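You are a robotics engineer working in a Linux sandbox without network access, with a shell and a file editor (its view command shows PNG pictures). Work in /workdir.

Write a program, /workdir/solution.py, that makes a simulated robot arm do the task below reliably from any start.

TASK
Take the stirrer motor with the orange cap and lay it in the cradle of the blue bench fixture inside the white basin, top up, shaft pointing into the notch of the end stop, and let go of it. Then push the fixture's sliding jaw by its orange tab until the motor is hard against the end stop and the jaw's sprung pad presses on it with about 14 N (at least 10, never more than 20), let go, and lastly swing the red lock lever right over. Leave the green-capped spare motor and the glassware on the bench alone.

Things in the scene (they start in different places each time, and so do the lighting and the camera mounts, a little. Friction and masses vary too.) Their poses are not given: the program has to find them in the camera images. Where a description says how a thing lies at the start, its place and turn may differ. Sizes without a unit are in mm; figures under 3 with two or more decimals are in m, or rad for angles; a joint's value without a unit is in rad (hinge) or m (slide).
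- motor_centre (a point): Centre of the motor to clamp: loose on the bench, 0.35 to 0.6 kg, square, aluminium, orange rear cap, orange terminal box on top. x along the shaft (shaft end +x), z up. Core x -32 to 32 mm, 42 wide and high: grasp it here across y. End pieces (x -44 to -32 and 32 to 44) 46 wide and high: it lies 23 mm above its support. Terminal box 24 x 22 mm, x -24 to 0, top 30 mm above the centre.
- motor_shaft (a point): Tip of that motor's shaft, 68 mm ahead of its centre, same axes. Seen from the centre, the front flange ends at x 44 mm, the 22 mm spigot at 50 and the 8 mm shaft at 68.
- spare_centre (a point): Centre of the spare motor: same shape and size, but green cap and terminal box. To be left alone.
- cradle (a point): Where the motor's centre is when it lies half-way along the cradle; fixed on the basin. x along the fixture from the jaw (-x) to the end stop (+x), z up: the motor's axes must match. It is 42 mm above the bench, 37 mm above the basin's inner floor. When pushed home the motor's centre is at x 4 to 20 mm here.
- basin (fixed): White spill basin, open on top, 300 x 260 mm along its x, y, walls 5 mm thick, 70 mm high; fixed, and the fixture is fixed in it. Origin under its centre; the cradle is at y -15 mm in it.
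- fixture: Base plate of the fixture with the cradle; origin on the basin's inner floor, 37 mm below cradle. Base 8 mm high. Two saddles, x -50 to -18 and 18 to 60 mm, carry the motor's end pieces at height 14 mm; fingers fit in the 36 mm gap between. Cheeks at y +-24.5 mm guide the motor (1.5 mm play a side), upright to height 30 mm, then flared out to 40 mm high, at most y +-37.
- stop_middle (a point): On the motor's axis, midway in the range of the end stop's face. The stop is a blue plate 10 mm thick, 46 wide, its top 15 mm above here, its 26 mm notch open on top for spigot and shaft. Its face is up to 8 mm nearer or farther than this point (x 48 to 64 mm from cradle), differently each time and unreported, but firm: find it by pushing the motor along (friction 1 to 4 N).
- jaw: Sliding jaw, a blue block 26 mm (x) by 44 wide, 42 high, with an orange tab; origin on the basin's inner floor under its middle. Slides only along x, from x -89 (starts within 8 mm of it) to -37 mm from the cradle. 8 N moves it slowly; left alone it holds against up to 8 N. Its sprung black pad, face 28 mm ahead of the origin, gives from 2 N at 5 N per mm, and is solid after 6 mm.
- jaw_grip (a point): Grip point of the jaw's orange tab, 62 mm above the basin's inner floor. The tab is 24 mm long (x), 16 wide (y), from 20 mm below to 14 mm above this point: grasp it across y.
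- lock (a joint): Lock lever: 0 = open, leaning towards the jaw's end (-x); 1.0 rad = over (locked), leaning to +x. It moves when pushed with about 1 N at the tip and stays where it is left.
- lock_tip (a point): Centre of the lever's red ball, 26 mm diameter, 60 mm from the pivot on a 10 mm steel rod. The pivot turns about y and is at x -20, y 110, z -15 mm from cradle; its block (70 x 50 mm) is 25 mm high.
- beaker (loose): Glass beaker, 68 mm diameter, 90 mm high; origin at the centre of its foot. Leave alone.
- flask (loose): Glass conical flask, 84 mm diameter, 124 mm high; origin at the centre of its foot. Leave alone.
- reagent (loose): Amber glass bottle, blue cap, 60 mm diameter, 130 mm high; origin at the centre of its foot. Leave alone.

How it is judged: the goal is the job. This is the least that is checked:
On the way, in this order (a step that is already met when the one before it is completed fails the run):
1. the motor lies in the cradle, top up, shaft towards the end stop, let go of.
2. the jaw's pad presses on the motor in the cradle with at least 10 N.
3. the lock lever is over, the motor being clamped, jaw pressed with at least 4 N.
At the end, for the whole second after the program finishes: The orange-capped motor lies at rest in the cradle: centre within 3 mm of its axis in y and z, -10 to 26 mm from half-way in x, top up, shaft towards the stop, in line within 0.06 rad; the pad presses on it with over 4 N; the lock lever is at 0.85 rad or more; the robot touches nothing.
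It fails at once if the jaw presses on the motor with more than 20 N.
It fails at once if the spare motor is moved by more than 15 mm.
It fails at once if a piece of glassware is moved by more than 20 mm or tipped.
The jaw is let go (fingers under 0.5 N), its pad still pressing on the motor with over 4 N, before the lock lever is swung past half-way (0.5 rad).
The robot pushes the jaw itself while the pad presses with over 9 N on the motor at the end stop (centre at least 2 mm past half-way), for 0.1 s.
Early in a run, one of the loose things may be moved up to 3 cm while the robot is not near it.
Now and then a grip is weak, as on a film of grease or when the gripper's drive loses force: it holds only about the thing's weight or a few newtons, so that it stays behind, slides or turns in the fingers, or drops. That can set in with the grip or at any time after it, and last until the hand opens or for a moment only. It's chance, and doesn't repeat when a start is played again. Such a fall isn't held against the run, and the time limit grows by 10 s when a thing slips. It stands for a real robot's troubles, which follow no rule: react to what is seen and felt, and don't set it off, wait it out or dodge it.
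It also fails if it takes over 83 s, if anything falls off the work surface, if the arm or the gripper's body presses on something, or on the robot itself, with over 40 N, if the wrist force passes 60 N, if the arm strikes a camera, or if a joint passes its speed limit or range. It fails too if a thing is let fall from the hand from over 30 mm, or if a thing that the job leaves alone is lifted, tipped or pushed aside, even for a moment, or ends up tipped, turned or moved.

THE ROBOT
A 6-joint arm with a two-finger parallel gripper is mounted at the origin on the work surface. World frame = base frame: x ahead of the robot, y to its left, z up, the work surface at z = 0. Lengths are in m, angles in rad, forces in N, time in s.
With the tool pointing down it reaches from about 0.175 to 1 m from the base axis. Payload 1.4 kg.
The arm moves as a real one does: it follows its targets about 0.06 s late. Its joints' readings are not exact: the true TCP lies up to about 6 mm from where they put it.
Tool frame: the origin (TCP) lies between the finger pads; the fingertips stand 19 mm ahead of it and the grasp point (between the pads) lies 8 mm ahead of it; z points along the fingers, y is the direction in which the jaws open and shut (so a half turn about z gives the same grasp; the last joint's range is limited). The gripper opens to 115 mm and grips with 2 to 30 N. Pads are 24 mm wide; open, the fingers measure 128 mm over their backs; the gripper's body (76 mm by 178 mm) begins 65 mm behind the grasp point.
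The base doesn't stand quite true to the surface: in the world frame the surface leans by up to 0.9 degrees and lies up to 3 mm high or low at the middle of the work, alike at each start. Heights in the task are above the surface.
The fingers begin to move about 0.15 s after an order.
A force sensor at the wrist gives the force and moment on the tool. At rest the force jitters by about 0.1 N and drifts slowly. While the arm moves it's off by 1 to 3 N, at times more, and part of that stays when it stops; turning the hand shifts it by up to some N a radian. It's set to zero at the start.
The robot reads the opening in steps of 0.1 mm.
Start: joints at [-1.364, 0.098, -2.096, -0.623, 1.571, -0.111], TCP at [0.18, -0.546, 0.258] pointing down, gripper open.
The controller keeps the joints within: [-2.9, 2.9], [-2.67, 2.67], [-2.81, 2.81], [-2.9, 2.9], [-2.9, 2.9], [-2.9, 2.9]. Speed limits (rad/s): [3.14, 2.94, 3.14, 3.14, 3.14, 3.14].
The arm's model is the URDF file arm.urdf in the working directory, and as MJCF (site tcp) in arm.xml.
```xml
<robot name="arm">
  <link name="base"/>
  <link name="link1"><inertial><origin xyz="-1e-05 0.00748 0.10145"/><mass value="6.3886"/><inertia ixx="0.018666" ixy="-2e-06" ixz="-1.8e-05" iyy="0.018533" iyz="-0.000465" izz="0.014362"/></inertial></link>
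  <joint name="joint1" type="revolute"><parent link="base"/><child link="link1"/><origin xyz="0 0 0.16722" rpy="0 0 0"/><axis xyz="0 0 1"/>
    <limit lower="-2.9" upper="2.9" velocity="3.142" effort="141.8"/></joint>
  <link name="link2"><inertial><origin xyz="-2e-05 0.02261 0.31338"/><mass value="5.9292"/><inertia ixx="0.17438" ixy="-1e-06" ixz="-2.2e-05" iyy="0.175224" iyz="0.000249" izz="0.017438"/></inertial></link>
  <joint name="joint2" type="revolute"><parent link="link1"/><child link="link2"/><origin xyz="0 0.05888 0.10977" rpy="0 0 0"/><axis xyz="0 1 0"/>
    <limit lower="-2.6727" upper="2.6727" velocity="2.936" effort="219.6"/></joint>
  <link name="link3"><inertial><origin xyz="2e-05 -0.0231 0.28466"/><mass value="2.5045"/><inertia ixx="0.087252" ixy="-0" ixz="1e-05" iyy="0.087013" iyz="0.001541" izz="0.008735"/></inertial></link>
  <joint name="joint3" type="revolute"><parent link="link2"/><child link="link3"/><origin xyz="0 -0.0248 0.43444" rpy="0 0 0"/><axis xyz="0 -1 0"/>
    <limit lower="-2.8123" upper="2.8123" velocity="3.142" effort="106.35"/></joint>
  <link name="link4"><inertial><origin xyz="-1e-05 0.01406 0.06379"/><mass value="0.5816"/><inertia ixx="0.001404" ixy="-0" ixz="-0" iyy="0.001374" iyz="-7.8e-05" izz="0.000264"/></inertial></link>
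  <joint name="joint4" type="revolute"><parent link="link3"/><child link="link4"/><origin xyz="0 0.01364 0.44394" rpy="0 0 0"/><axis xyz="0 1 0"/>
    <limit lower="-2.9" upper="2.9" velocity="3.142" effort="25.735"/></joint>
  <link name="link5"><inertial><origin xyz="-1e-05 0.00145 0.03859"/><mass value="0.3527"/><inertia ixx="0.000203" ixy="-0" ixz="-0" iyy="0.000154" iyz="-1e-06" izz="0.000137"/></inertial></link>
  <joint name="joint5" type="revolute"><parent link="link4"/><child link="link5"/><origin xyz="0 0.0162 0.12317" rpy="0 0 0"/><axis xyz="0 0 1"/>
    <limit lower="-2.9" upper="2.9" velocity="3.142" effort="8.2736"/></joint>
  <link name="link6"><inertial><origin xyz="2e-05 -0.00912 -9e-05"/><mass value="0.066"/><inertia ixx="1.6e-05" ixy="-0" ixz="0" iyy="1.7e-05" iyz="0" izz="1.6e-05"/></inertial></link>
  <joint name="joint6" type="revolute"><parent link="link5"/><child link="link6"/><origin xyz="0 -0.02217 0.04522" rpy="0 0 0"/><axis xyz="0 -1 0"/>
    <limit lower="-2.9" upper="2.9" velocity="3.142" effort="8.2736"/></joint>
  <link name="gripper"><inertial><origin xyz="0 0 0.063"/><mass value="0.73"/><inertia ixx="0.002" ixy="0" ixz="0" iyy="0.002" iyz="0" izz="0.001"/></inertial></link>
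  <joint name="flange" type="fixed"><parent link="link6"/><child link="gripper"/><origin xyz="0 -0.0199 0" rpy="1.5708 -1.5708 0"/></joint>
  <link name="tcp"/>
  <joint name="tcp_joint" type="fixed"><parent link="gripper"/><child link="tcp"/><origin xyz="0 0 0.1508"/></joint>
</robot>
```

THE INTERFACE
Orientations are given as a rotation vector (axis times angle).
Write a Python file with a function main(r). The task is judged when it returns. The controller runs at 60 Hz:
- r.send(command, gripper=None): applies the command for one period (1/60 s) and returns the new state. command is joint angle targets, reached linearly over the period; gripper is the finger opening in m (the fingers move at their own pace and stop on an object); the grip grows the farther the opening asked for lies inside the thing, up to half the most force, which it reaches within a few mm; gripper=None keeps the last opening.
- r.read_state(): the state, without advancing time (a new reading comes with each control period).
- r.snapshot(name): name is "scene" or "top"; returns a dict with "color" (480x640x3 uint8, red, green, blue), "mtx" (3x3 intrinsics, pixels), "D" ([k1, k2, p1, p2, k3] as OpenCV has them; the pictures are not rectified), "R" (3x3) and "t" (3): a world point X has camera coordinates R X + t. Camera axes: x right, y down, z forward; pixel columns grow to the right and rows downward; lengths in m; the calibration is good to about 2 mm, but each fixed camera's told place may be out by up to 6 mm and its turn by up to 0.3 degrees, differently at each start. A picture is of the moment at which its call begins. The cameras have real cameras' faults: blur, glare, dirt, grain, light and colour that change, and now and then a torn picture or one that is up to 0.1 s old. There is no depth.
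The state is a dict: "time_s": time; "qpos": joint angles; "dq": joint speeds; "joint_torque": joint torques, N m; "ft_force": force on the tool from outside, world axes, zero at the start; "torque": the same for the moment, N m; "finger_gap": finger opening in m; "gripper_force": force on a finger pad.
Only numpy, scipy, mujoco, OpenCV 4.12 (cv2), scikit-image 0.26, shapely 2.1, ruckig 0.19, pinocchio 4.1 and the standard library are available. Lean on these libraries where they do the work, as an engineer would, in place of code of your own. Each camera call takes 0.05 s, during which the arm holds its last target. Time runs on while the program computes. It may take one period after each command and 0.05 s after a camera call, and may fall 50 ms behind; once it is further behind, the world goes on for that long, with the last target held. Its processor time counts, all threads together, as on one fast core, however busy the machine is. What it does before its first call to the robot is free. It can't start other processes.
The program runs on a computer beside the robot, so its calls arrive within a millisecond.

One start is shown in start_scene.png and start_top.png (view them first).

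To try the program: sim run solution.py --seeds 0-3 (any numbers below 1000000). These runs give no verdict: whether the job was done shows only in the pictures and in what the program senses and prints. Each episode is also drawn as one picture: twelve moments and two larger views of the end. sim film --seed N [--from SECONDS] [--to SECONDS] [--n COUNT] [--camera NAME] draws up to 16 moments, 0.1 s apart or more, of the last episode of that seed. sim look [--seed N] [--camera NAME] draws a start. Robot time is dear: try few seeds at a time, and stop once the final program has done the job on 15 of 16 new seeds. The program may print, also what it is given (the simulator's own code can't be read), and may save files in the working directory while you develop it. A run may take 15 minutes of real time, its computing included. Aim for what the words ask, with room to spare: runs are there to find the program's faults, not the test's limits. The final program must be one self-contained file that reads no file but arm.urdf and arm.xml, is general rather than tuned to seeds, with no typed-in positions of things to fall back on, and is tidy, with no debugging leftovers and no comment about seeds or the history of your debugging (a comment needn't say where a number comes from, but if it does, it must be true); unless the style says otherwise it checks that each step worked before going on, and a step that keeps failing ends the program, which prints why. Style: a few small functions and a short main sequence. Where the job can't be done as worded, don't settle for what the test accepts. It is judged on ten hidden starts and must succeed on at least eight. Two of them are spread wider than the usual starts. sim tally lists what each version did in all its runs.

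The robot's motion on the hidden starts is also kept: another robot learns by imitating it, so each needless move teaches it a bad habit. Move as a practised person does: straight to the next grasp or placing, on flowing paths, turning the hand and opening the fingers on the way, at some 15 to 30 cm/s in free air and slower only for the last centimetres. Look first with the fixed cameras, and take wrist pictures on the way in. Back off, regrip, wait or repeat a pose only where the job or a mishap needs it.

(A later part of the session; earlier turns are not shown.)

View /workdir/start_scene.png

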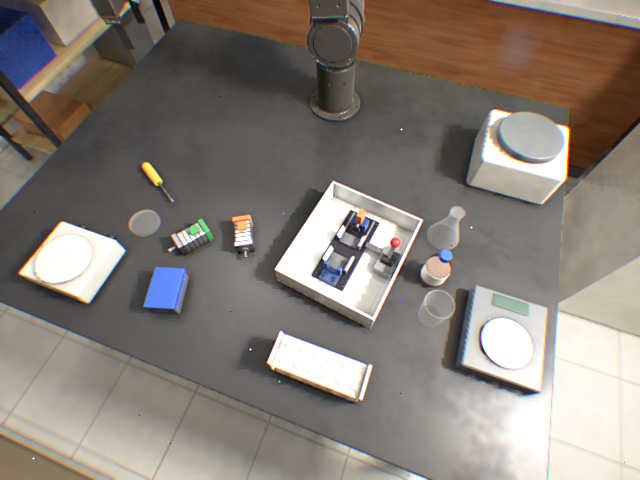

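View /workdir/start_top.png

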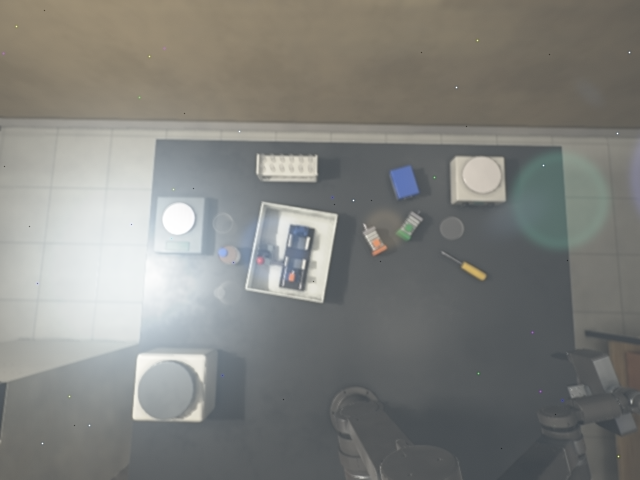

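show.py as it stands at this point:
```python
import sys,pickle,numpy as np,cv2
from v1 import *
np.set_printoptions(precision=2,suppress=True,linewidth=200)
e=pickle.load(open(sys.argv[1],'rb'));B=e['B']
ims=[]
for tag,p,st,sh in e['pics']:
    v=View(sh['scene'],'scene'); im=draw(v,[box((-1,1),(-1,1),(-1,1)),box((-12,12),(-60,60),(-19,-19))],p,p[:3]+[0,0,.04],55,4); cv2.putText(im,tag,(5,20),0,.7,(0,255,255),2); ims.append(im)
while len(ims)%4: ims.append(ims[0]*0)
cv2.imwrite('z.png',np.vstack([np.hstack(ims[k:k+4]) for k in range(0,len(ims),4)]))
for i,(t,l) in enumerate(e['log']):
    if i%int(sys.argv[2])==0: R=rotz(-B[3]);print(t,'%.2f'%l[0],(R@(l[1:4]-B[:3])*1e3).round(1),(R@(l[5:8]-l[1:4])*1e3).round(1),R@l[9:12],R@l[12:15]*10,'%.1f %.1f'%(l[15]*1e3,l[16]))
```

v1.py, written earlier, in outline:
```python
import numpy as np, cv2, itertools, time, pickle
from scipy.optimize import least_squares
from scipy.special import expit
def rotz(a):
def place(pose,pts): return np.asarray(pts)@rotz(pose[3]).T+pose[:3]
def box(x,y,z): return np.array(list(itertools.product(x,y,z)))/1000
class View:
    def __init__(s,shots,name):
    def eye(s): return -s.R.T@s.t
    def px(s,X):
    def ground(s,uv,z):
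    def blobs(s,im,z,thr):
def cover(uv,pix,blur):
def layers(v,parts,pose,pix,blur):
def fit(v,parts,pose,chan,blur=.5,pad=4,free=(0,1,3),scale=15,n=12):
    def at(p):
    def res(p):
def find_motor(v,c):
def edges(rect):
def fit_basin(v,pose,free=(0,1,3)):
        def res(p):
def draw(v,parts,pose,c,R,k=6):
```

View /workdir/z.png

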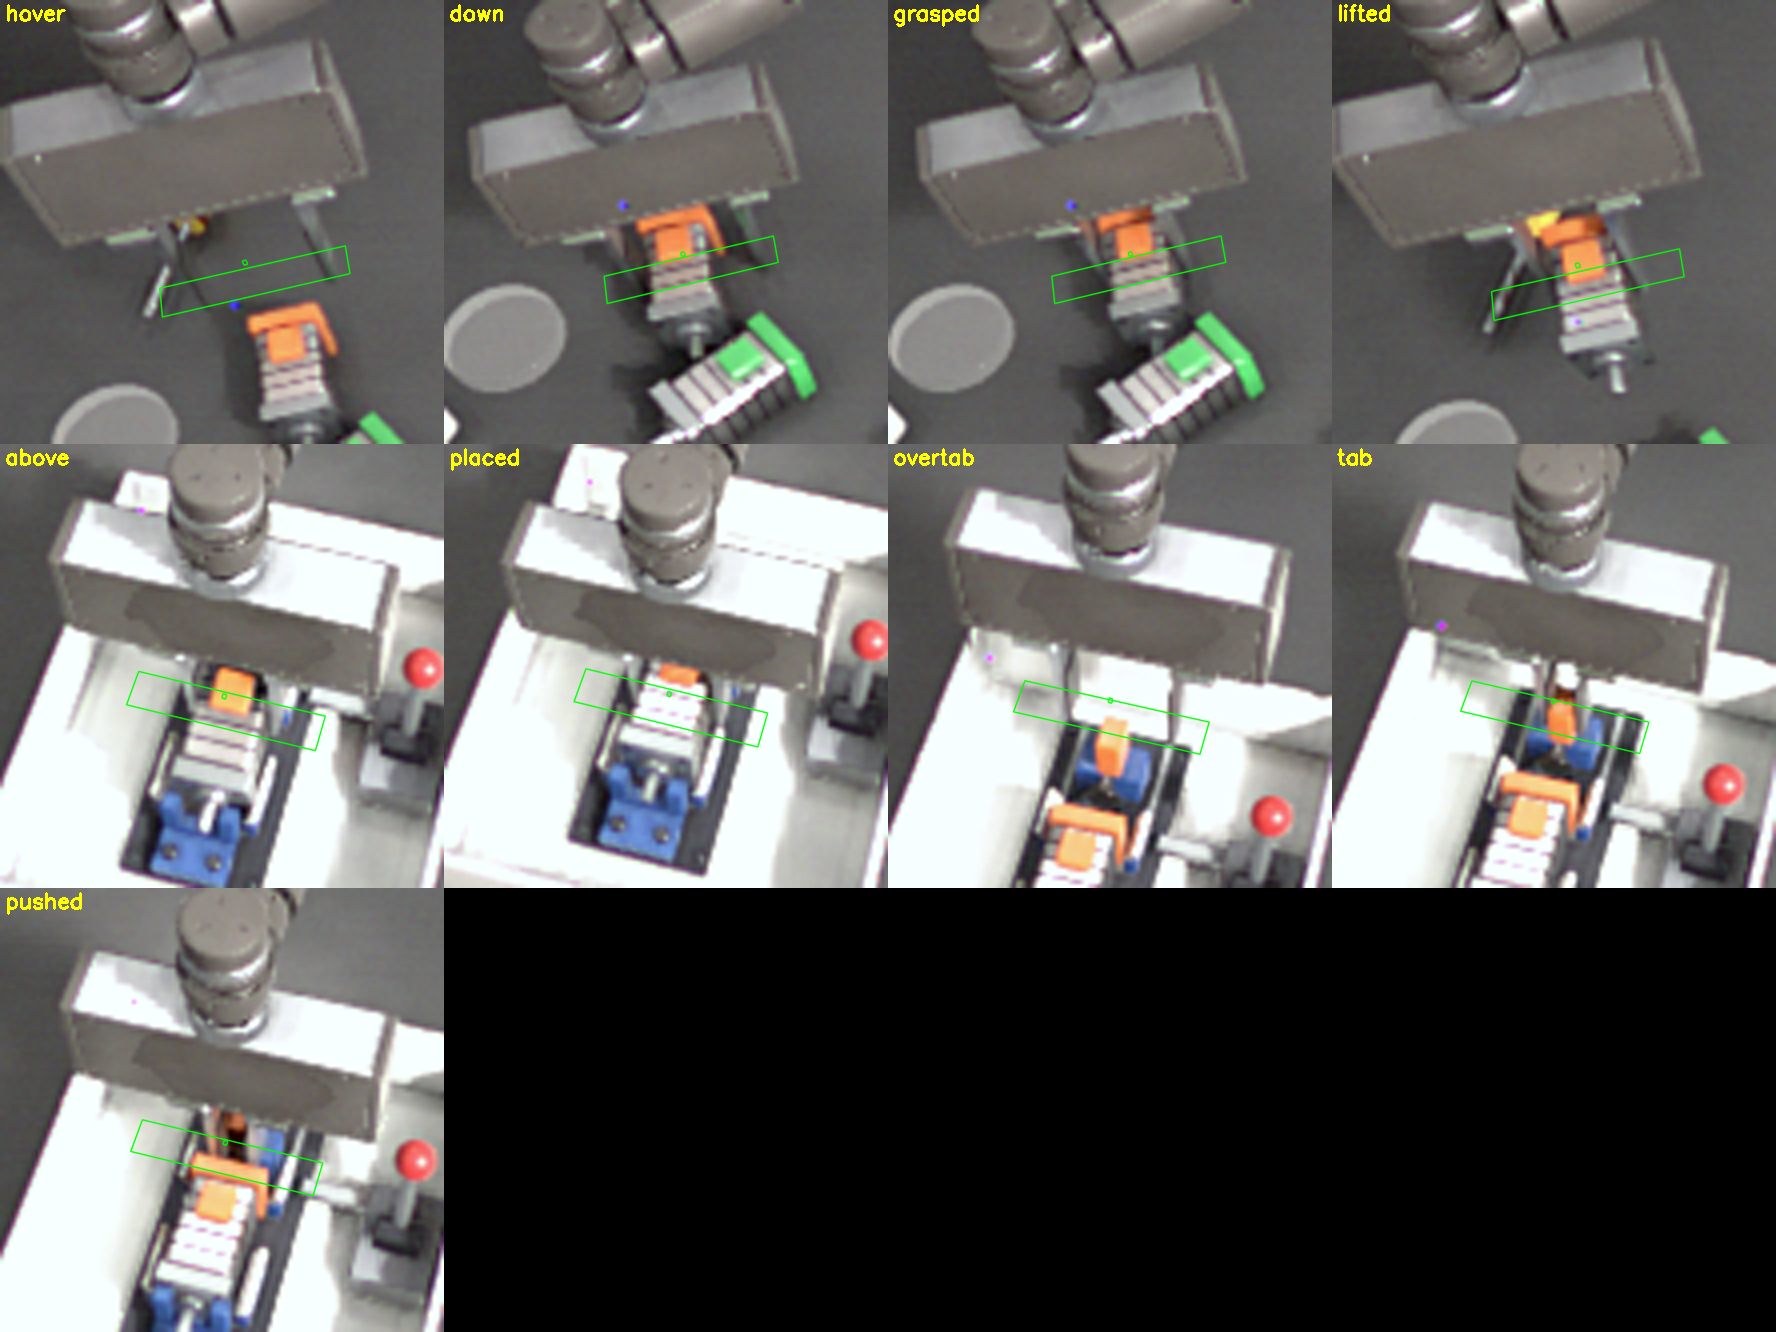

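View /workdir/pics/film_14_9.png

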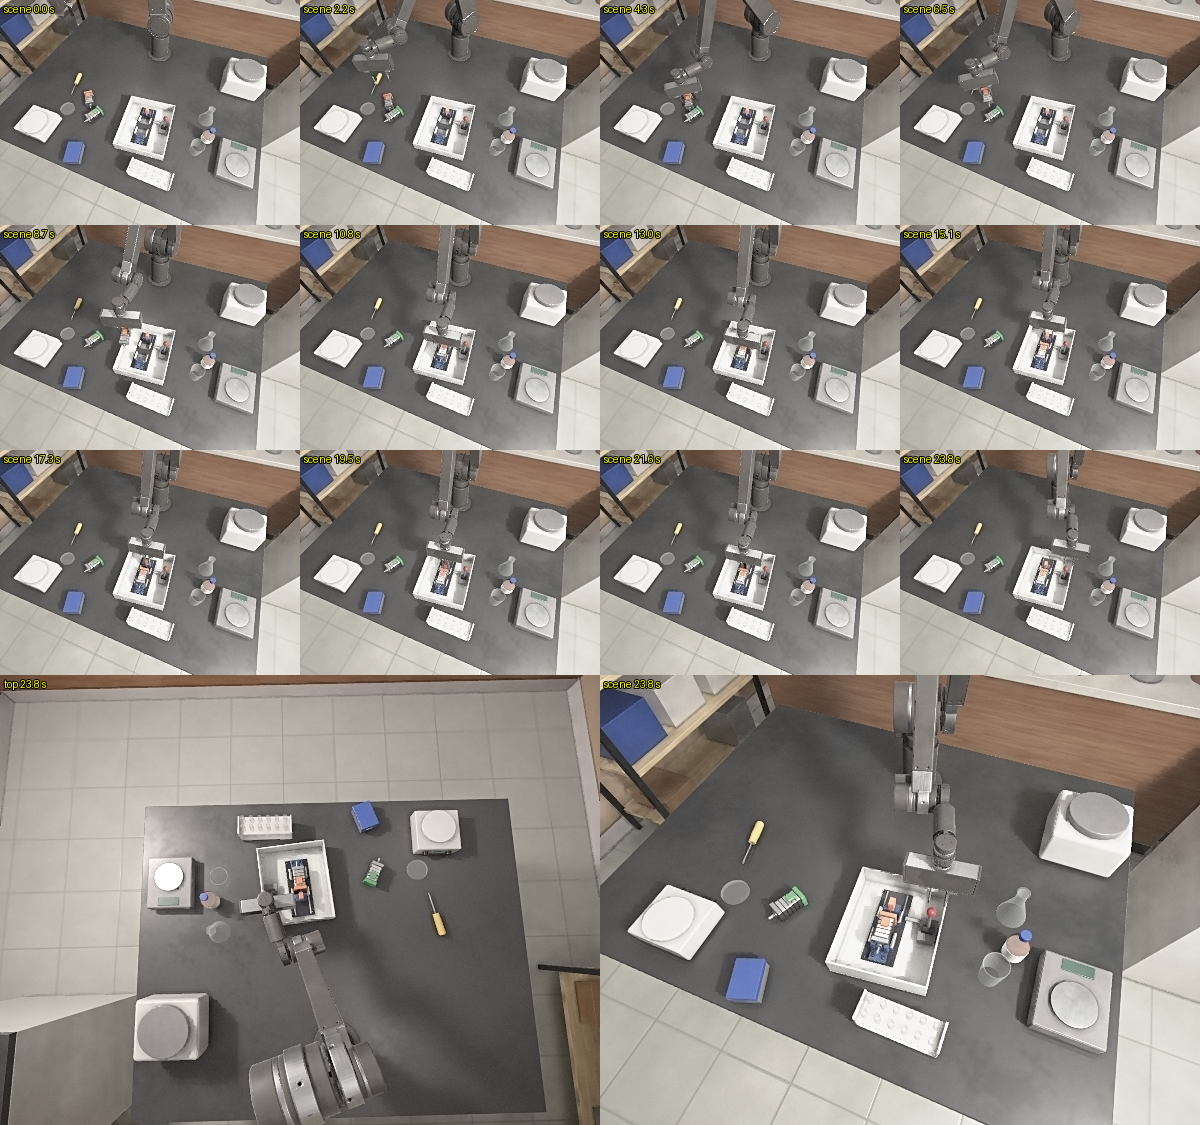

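```bash
cd /workdir; python show.py data/ex_534.pkl 4 | tail -50; cat > s2.py <<'E'
import sys,pickle,numpy as np,cv2
from v1 import *
np.set_printoptions(precision=1,suppress=True,linewidth=200); U=np.array([1e3,1e3,1e3,57.3])
ims=[]
for f in('data/ex_608.pkl','data/ex_534.pkl'):
  e=pickle.load(open(f,'rb'));o=survey(e['d']);B=o['scene'][1];M=o['scene'][2]
  print('B',B*U,o['top'][1]*U,'M',M*U,o['top'][2]*U)
  for tag,p,st,sh in e['pics']:
    if tag not in('down','grasped','lifted','above','placed','overtab','pushed'): continue
    v=View(sh['scene'],'scene'); g=p-[0,0,.009,0]; g[:2]+=(B-e['B'])[:2]
    if tag in('overtab','pushed'): g=B.copy()
    ch=np.dstack([v.warm,v.grey*.4])
    q,_=fit(v,MOTOR,g,ch,.8,pad=2);q,s=fit(v,MOTOR,q,ch,.5,pad=2)
    print(tag,p*U,'motor-tcp',rotz(-p[3])@(q-p)[:3]*1e3,(q-p)[3]*57.3,'motor-cradle',rotz(-B[3])@(q-B)[:3]*1e3,s)
    ims.append(draw(v,MOTOR,q,q[:3]+[0,0,.01],32,7))
cv2.imwrite('z.png',np.vstack([np.hstack(ims[k:k+4]) for k in range(0,12,4)]))
E
python s2.py
```

View /workdir/z.png

```text
lifted 8.73 [  82.3 -183.6  105.5] [  4.4 -11.5  -1.3] [-3.16 -0.56 -4.09] [0.08 0.56 0.4 ] 42.1 14.9
lifted 8.80 [  75.4 -168.3  105.5] [  4.4 -11.6  -1.3] [-3.21 -0.44 -3.68] [0.11 0.49 0.48] 42.1 14.9
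lifted 8.87 [  68.6 -153.   105.4] [  4.4 -11.6  -1.2] [-2.27  0.6  -4.28] [0.02 0.56 0.39] 42.1 14.9
lifted 8.93 [  61.7 -137.7  105.4] [  4.4 -11.6  -1.2] [-2.76  0.29 -3.78] [0.2  0.52 0.37] 42.1 14.9
lifted 9.00 [  54.9 -122.4  105.3] [  4.4 -11.6  -1.2] [-2.13  1.3  -4.43] [0.17 0.5  0.41] 42.1 14.9
lifted 9.07 [  48.  -107.1  105.3] [  4.4 -11.6  -1.1] [-3.04  0.86 -4.23] [0.1  0.51 0.46] 42.1 14.9
lifted 9.13 [ 41.1 -91.8 105.3] [  4.4 -11.7  -1.1] [-1.6   0.27 -4.66] [0.11 0.47 0.39] 42.1 14.9
lifted 9.20 [ 34.3 -76.5 105.2] [  4.4 -11.7  -1.1] [-1.76  0.61 -5.07] [0.16 0.43 0.33] 42.1 14.9
lifted 9.27 [ 27.4 -61.2 105.2] [  4.4 -11.7  -1.1] [-1.85  0.63 -5.77] [0.11 0.34 0.35] 42.1 14.9
lifted 9.33 [ 20.6 -45.9 105.1] [  4.4 -11.7  -1. ] [-1.96  0.3  -4.28] [0.17 0.36 0.33] 42.1 14.9
lifted 9.40 [ 13.7 -30.6 105.1] [  4.4 -11.7  -1. ] [-2.71  0.8  -4.15] [0.19 0.28 0.36] 42.1 14.9
lifted 9.47 [  7.4 -16.5 104.2] [  4.  -10.6  -0.2] [-2.85  0.33 -5.12] [0.45 0.58 0.38] 42.1 14.9
lifted 9.53 [  2.7  -6.2 100.9] [ 2.7 -7.   2.7] [-2.57  2.73 -3.9 ] [1.12 1.2  0.3 ] 42.1 14.9
lifted 9.60 [ 0.4 -1.2 94.2] [ 1.4 -1.8  7.6] [-3.39  3.18 -2.45] [1.82 0.98 0.25] 42.1 14.9
lifted 9.67 [-0.3 -0.  85. ] [ 0.8  1.7 11.2] [-2.67  2.36 -2.54] [1.38 0.7  0.23] 42.1 14.9
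lifted 9.73 [-0.5 -0.  75. ] [ 0.6  2.2 11.2] [-1.99  0.26 -4.05] [0.   0.08 0.29] 42.1 14.9
lifted 9.80 [-0.7  0.  65. ] [-0.1  1.7  9.4] [-2.54  0.87 -4.29] [0.11 0.39 0.29] 42.1 14.9
lifted 9.87 [-0.8  0.  55.8] [-0.7  1.2  7.2] [-1.89  1.65 -4.45] [0.24 0.39 0.31] 42.1 14.9
lifted 9.93 [-0.9  0.  49.1] [-1.2  0.9  3.9] [-1.69 -0.2  -4.88] [0.26 0.24 0.29] 42.1 14.9
lifted 10.00 [-1.   0.  45.8] [-1.7  0.6 -0.3] [-2.06  1.36 -5.01] [0.23 0.33 0.33] 42.1 14.9
lifted 10.07 [-1.  0. 45.] [-1.9  0.3 -2.9] [-2.19  0.7  -5.15] [0.16 0.29 0.19] 42.1 14.9
lifted 10.13 [-1.  0. 45.] [-1.4  0.2 -2.4] [-1.93  1.17 -4.49] [0.24 0.15 0.25] 42.1 14.9
lifted 10.20 [-1.  0. 45.] [-0.7  0.3 -0.7] [-2.43  0.69 -4.24] [0.17 0.36 0.35] 42.1 14.9
lifted 10.27 [-1.  0. 45.] [-0.1  0.3  0.7] [-2.12  1.04 -3.82] [0.2  0.34 0.38] 42.1 14.9
above 10.53 [-1.  0. 45.] [0.3 0.1 1.4] [-2.34  0.94 -3.88] [0.21 0.37 0.3 ] 42.1 14.9
above 10.60 [-1.   0.  44.9] [0.4 0.1 1.5] [-2.19  0.86 -4.16] [0.23 0.37 0.21] 42.1 14.9
above 10.67 [-1.   0.  44.6] [0.4 0.1 1.9] [-2.17  0.99 -4.05] [0.21 0.42 0.29] 42.1 14.9
above 10.73 [-1.   0.  43.8] [0.6 0.2 2.7] [-2.15  0.76 -3.86] [0.14 0.42 0.31] 42.1 14.9
above 10.80 [-1.   0.  42.6] [0.8 0.2 3.1] [-2.62  0.83 -3.81] [0.22 0.36 0.26] 42.1 14.9
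above 10.87 [-1.   0.  41.3] [0.7 0.2 2.8] [-2.24  0.9  -3.67] [0.26 0.35 0.35] 42.1 14.9
above 10.93 [-1.  0. 40.] [0.4 0.1 2. ] [-1.98  1.12 -3.96] [0.19 0.32 0.29] 42.1 14.9
above 11.00 [-1.   0.  38.6] [0.1 0.1 1.3] [-1.71  1.5  -4.27] [0.28 0.38 0.3 ] 42.1 14.9
above 11.07 [-1.   0.  37.3] [-0.   0.   0.9] [-2.2   1.17 -4.07] [0.32 0.33 0.27] 42.1 14.9
above 11.13 [-1.   0.  35.9] [-0.  -0.   0.8] [-2.31  0.93 -4.13] [0.21 0.33 0.31] 42.1 14.9
above 11.20 [-1.   0.  34.6] [-0.  -0.   0.9] [-2.53  0.84 -3.56] [0.2 0.3 0.3] 42.1 14.9
above 11.27 [-1.   0.  33.2] [-0.  -0.   0.9] [-2.36  0.7  -3.53] [0.29 0.35 0.28] 42.1 14.9
above 11.33 [-1.   0.  31.9] [-0.1 -0.   0.9] [-1.99  0.5  -3.66] [0.1  0.25 0.26] 42.1 14.9
above 11.40 [-1.   0.  30.6] [-0.1 -0.   0.9] [-2.21  0.88 -4.07] [0.13 0.26 0.31] 42.1 14.9
above 11.47 [-1.   0.  29.2] [-0. -0.  1.] [-2.    0.85 -3.98] [0.22 0.22 0.23] 42.1 14.9
above 11.53 [-1.   0.  27.9] [ 0. -0.  1.] [-2.41  0.71 -3.87] [0.13 0.35 0.3 ] 42.1 14.9
above 11.60 [-1.   0.  26.5] [0. 0. 1.] [-2.04  0.5  -3.62] [0.21 0.31 0.24] 42.1 14.9
above 11.67 [-1.   0.  25.2] [ 0. -0.  1.] [-2.24  0.87 -3.89] [0.16 0.24 0.21] 42.1 14.9
above 11.73 [-1.   0.  23.8] [ 0. -0.  1.] [-2.29  0.49 -3.76] [0.2  0.3  0.26] 42.1 14.9
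above 11.80 [-1.   0.  22.5] [0. 0. 1.] [-2.33  0.29 -3.37] [-0.15  0.49  0.29] 42.1 15.2
above 11.87 [-1.   0.  21.2] [ 0.3 -0.2  1.2] [-2.05 -0.78 -1.94] [-2.51 -1.06 -0.54] 42.1 15.3
above 11.93 [-1.   0.  19.8] [ 0.7 -0.4  1.5] [-2.09 -2.47 -0.16] [-5.83 -0.53 -0.98] 42.1 15.0
above 12.00 [-1.   0.  18.5] [ 0.8 -0.7  1.5] [-2.55 -4.7   1.26] [-9.77 -0.13 -0.98] 42.1 14.9
above 12.07 [-1.   0.  17.5] [ 1.2 -1.   1.6] [-7.07 -8.76 11.63] [-14.33   8.08  -0.27] 42.0 15.0
above 12.13 [-1.   0.  17.5] [ 1.8 -1.   1.3] [-7.3  -8.88 14.09] [-14.62   8.98  -0.01] 42.0 15.0
above 12.20 [-1.   0.  17.5] [ 1.9 -1.1  1.4] [-6.43 -8.07 10.45] [-13.73   7.25  -0.07] 42.0 15.0
B [601.9 127.8  42.    6.3] [614.5 126.9  42.    6.2] M [ 550.6 -248.6   23.    38.3] [ 560.6 -250.    23.    37.6]
down [ 556.  -249.5   31.7   38. ] motor-tcp [17.2 -1.4 -9. ] -0.546802663598113 motor-cradle [ -71.8 -362.2  -19.3] 0.8799539651490391
grasped [ 556.2 -249.6   32.    38. ] motor-tcp [15.8  7.8 -9. ] 2.7832112444023918 motor-cradle [ -77.6 -355.1  -19. ] 0.8067514091492121
lifted [ 555.4 -249.1  147.1   38. ] motor-tcp [-3.7 -0.3 -9. ] 10.649288023665687 motor-cradle [ -90.6 -371.7   96.1] 0.6321480051391827
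above [607.2 127.   87.6   6.2] motor-tcp [-12.9   2.9  -9. ] 7.774688103224108 motor-cradle [-7.8  1.6 36.6] 0.37664756588776194
placed [610.9 125.   58.    6.2] motor-tcp [-0.3  5.2 -9. ] 0.448077768047591 motor-cradle [8.3 1.5 7. ] 0.40917514627958906
overtab [521.3 118.  117.8   6.3] motor-tcp [ 81.   -1.4 -75.8] 4.155963349393143 motor-cradle [-0.2 -2.3  0. ] 0.46618069861969225
pushed [569.3 116.7  73.5   5.9] motor-tcp [ 52.1   6.4 -31.5] 3.0299797248437614 motor-cradle [18.6 -1.4  0. ] 0.683742354346546
B [532.3 169.4  42.   -6.5] [535.6 166.3  42.   -6.1] M [ 649.1 -198.6   23.    38.5] [ 654.9 -199.9   23.    38.6]
down [ 652.3 -199.4   31.6   38.6] motor-tcp [-0.5  2.8 -9. ] 0.034366944732798874 motor-cradle [ 158.7 -351.2  -19.4] 0.6262833421030372
grasped [ 652.5 -199.4   31.9   38.6] motor-tcp [-1.6  8.4 -9. ] 0.035033586241463834 motor-cradle [ 154.1 -348.1  -19.1] 0.6063449291631299
lifted [ 651.9 -199.2  147.3   38.6] motor-tcp [-1.2  7.1 -9. ] 0.542277686118317 motor-cradle [ 154.6 -348.5   96.3] 0.6611908064723537
above [533.  168.2  88.1  -6.3] motor-tcp [-7.8  2.  -9. ] 3.2098229239196527 motor-cradle [-7.   0.9 37.1] 0.2955927392204253
placed [534.7 166.7  60.8  -6.4] motor-tcp [ 3.8  8.5 -9. ] 12.183920327126094 motor-cradle [6.5 6.1 9.8] 0.387427240003842
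```

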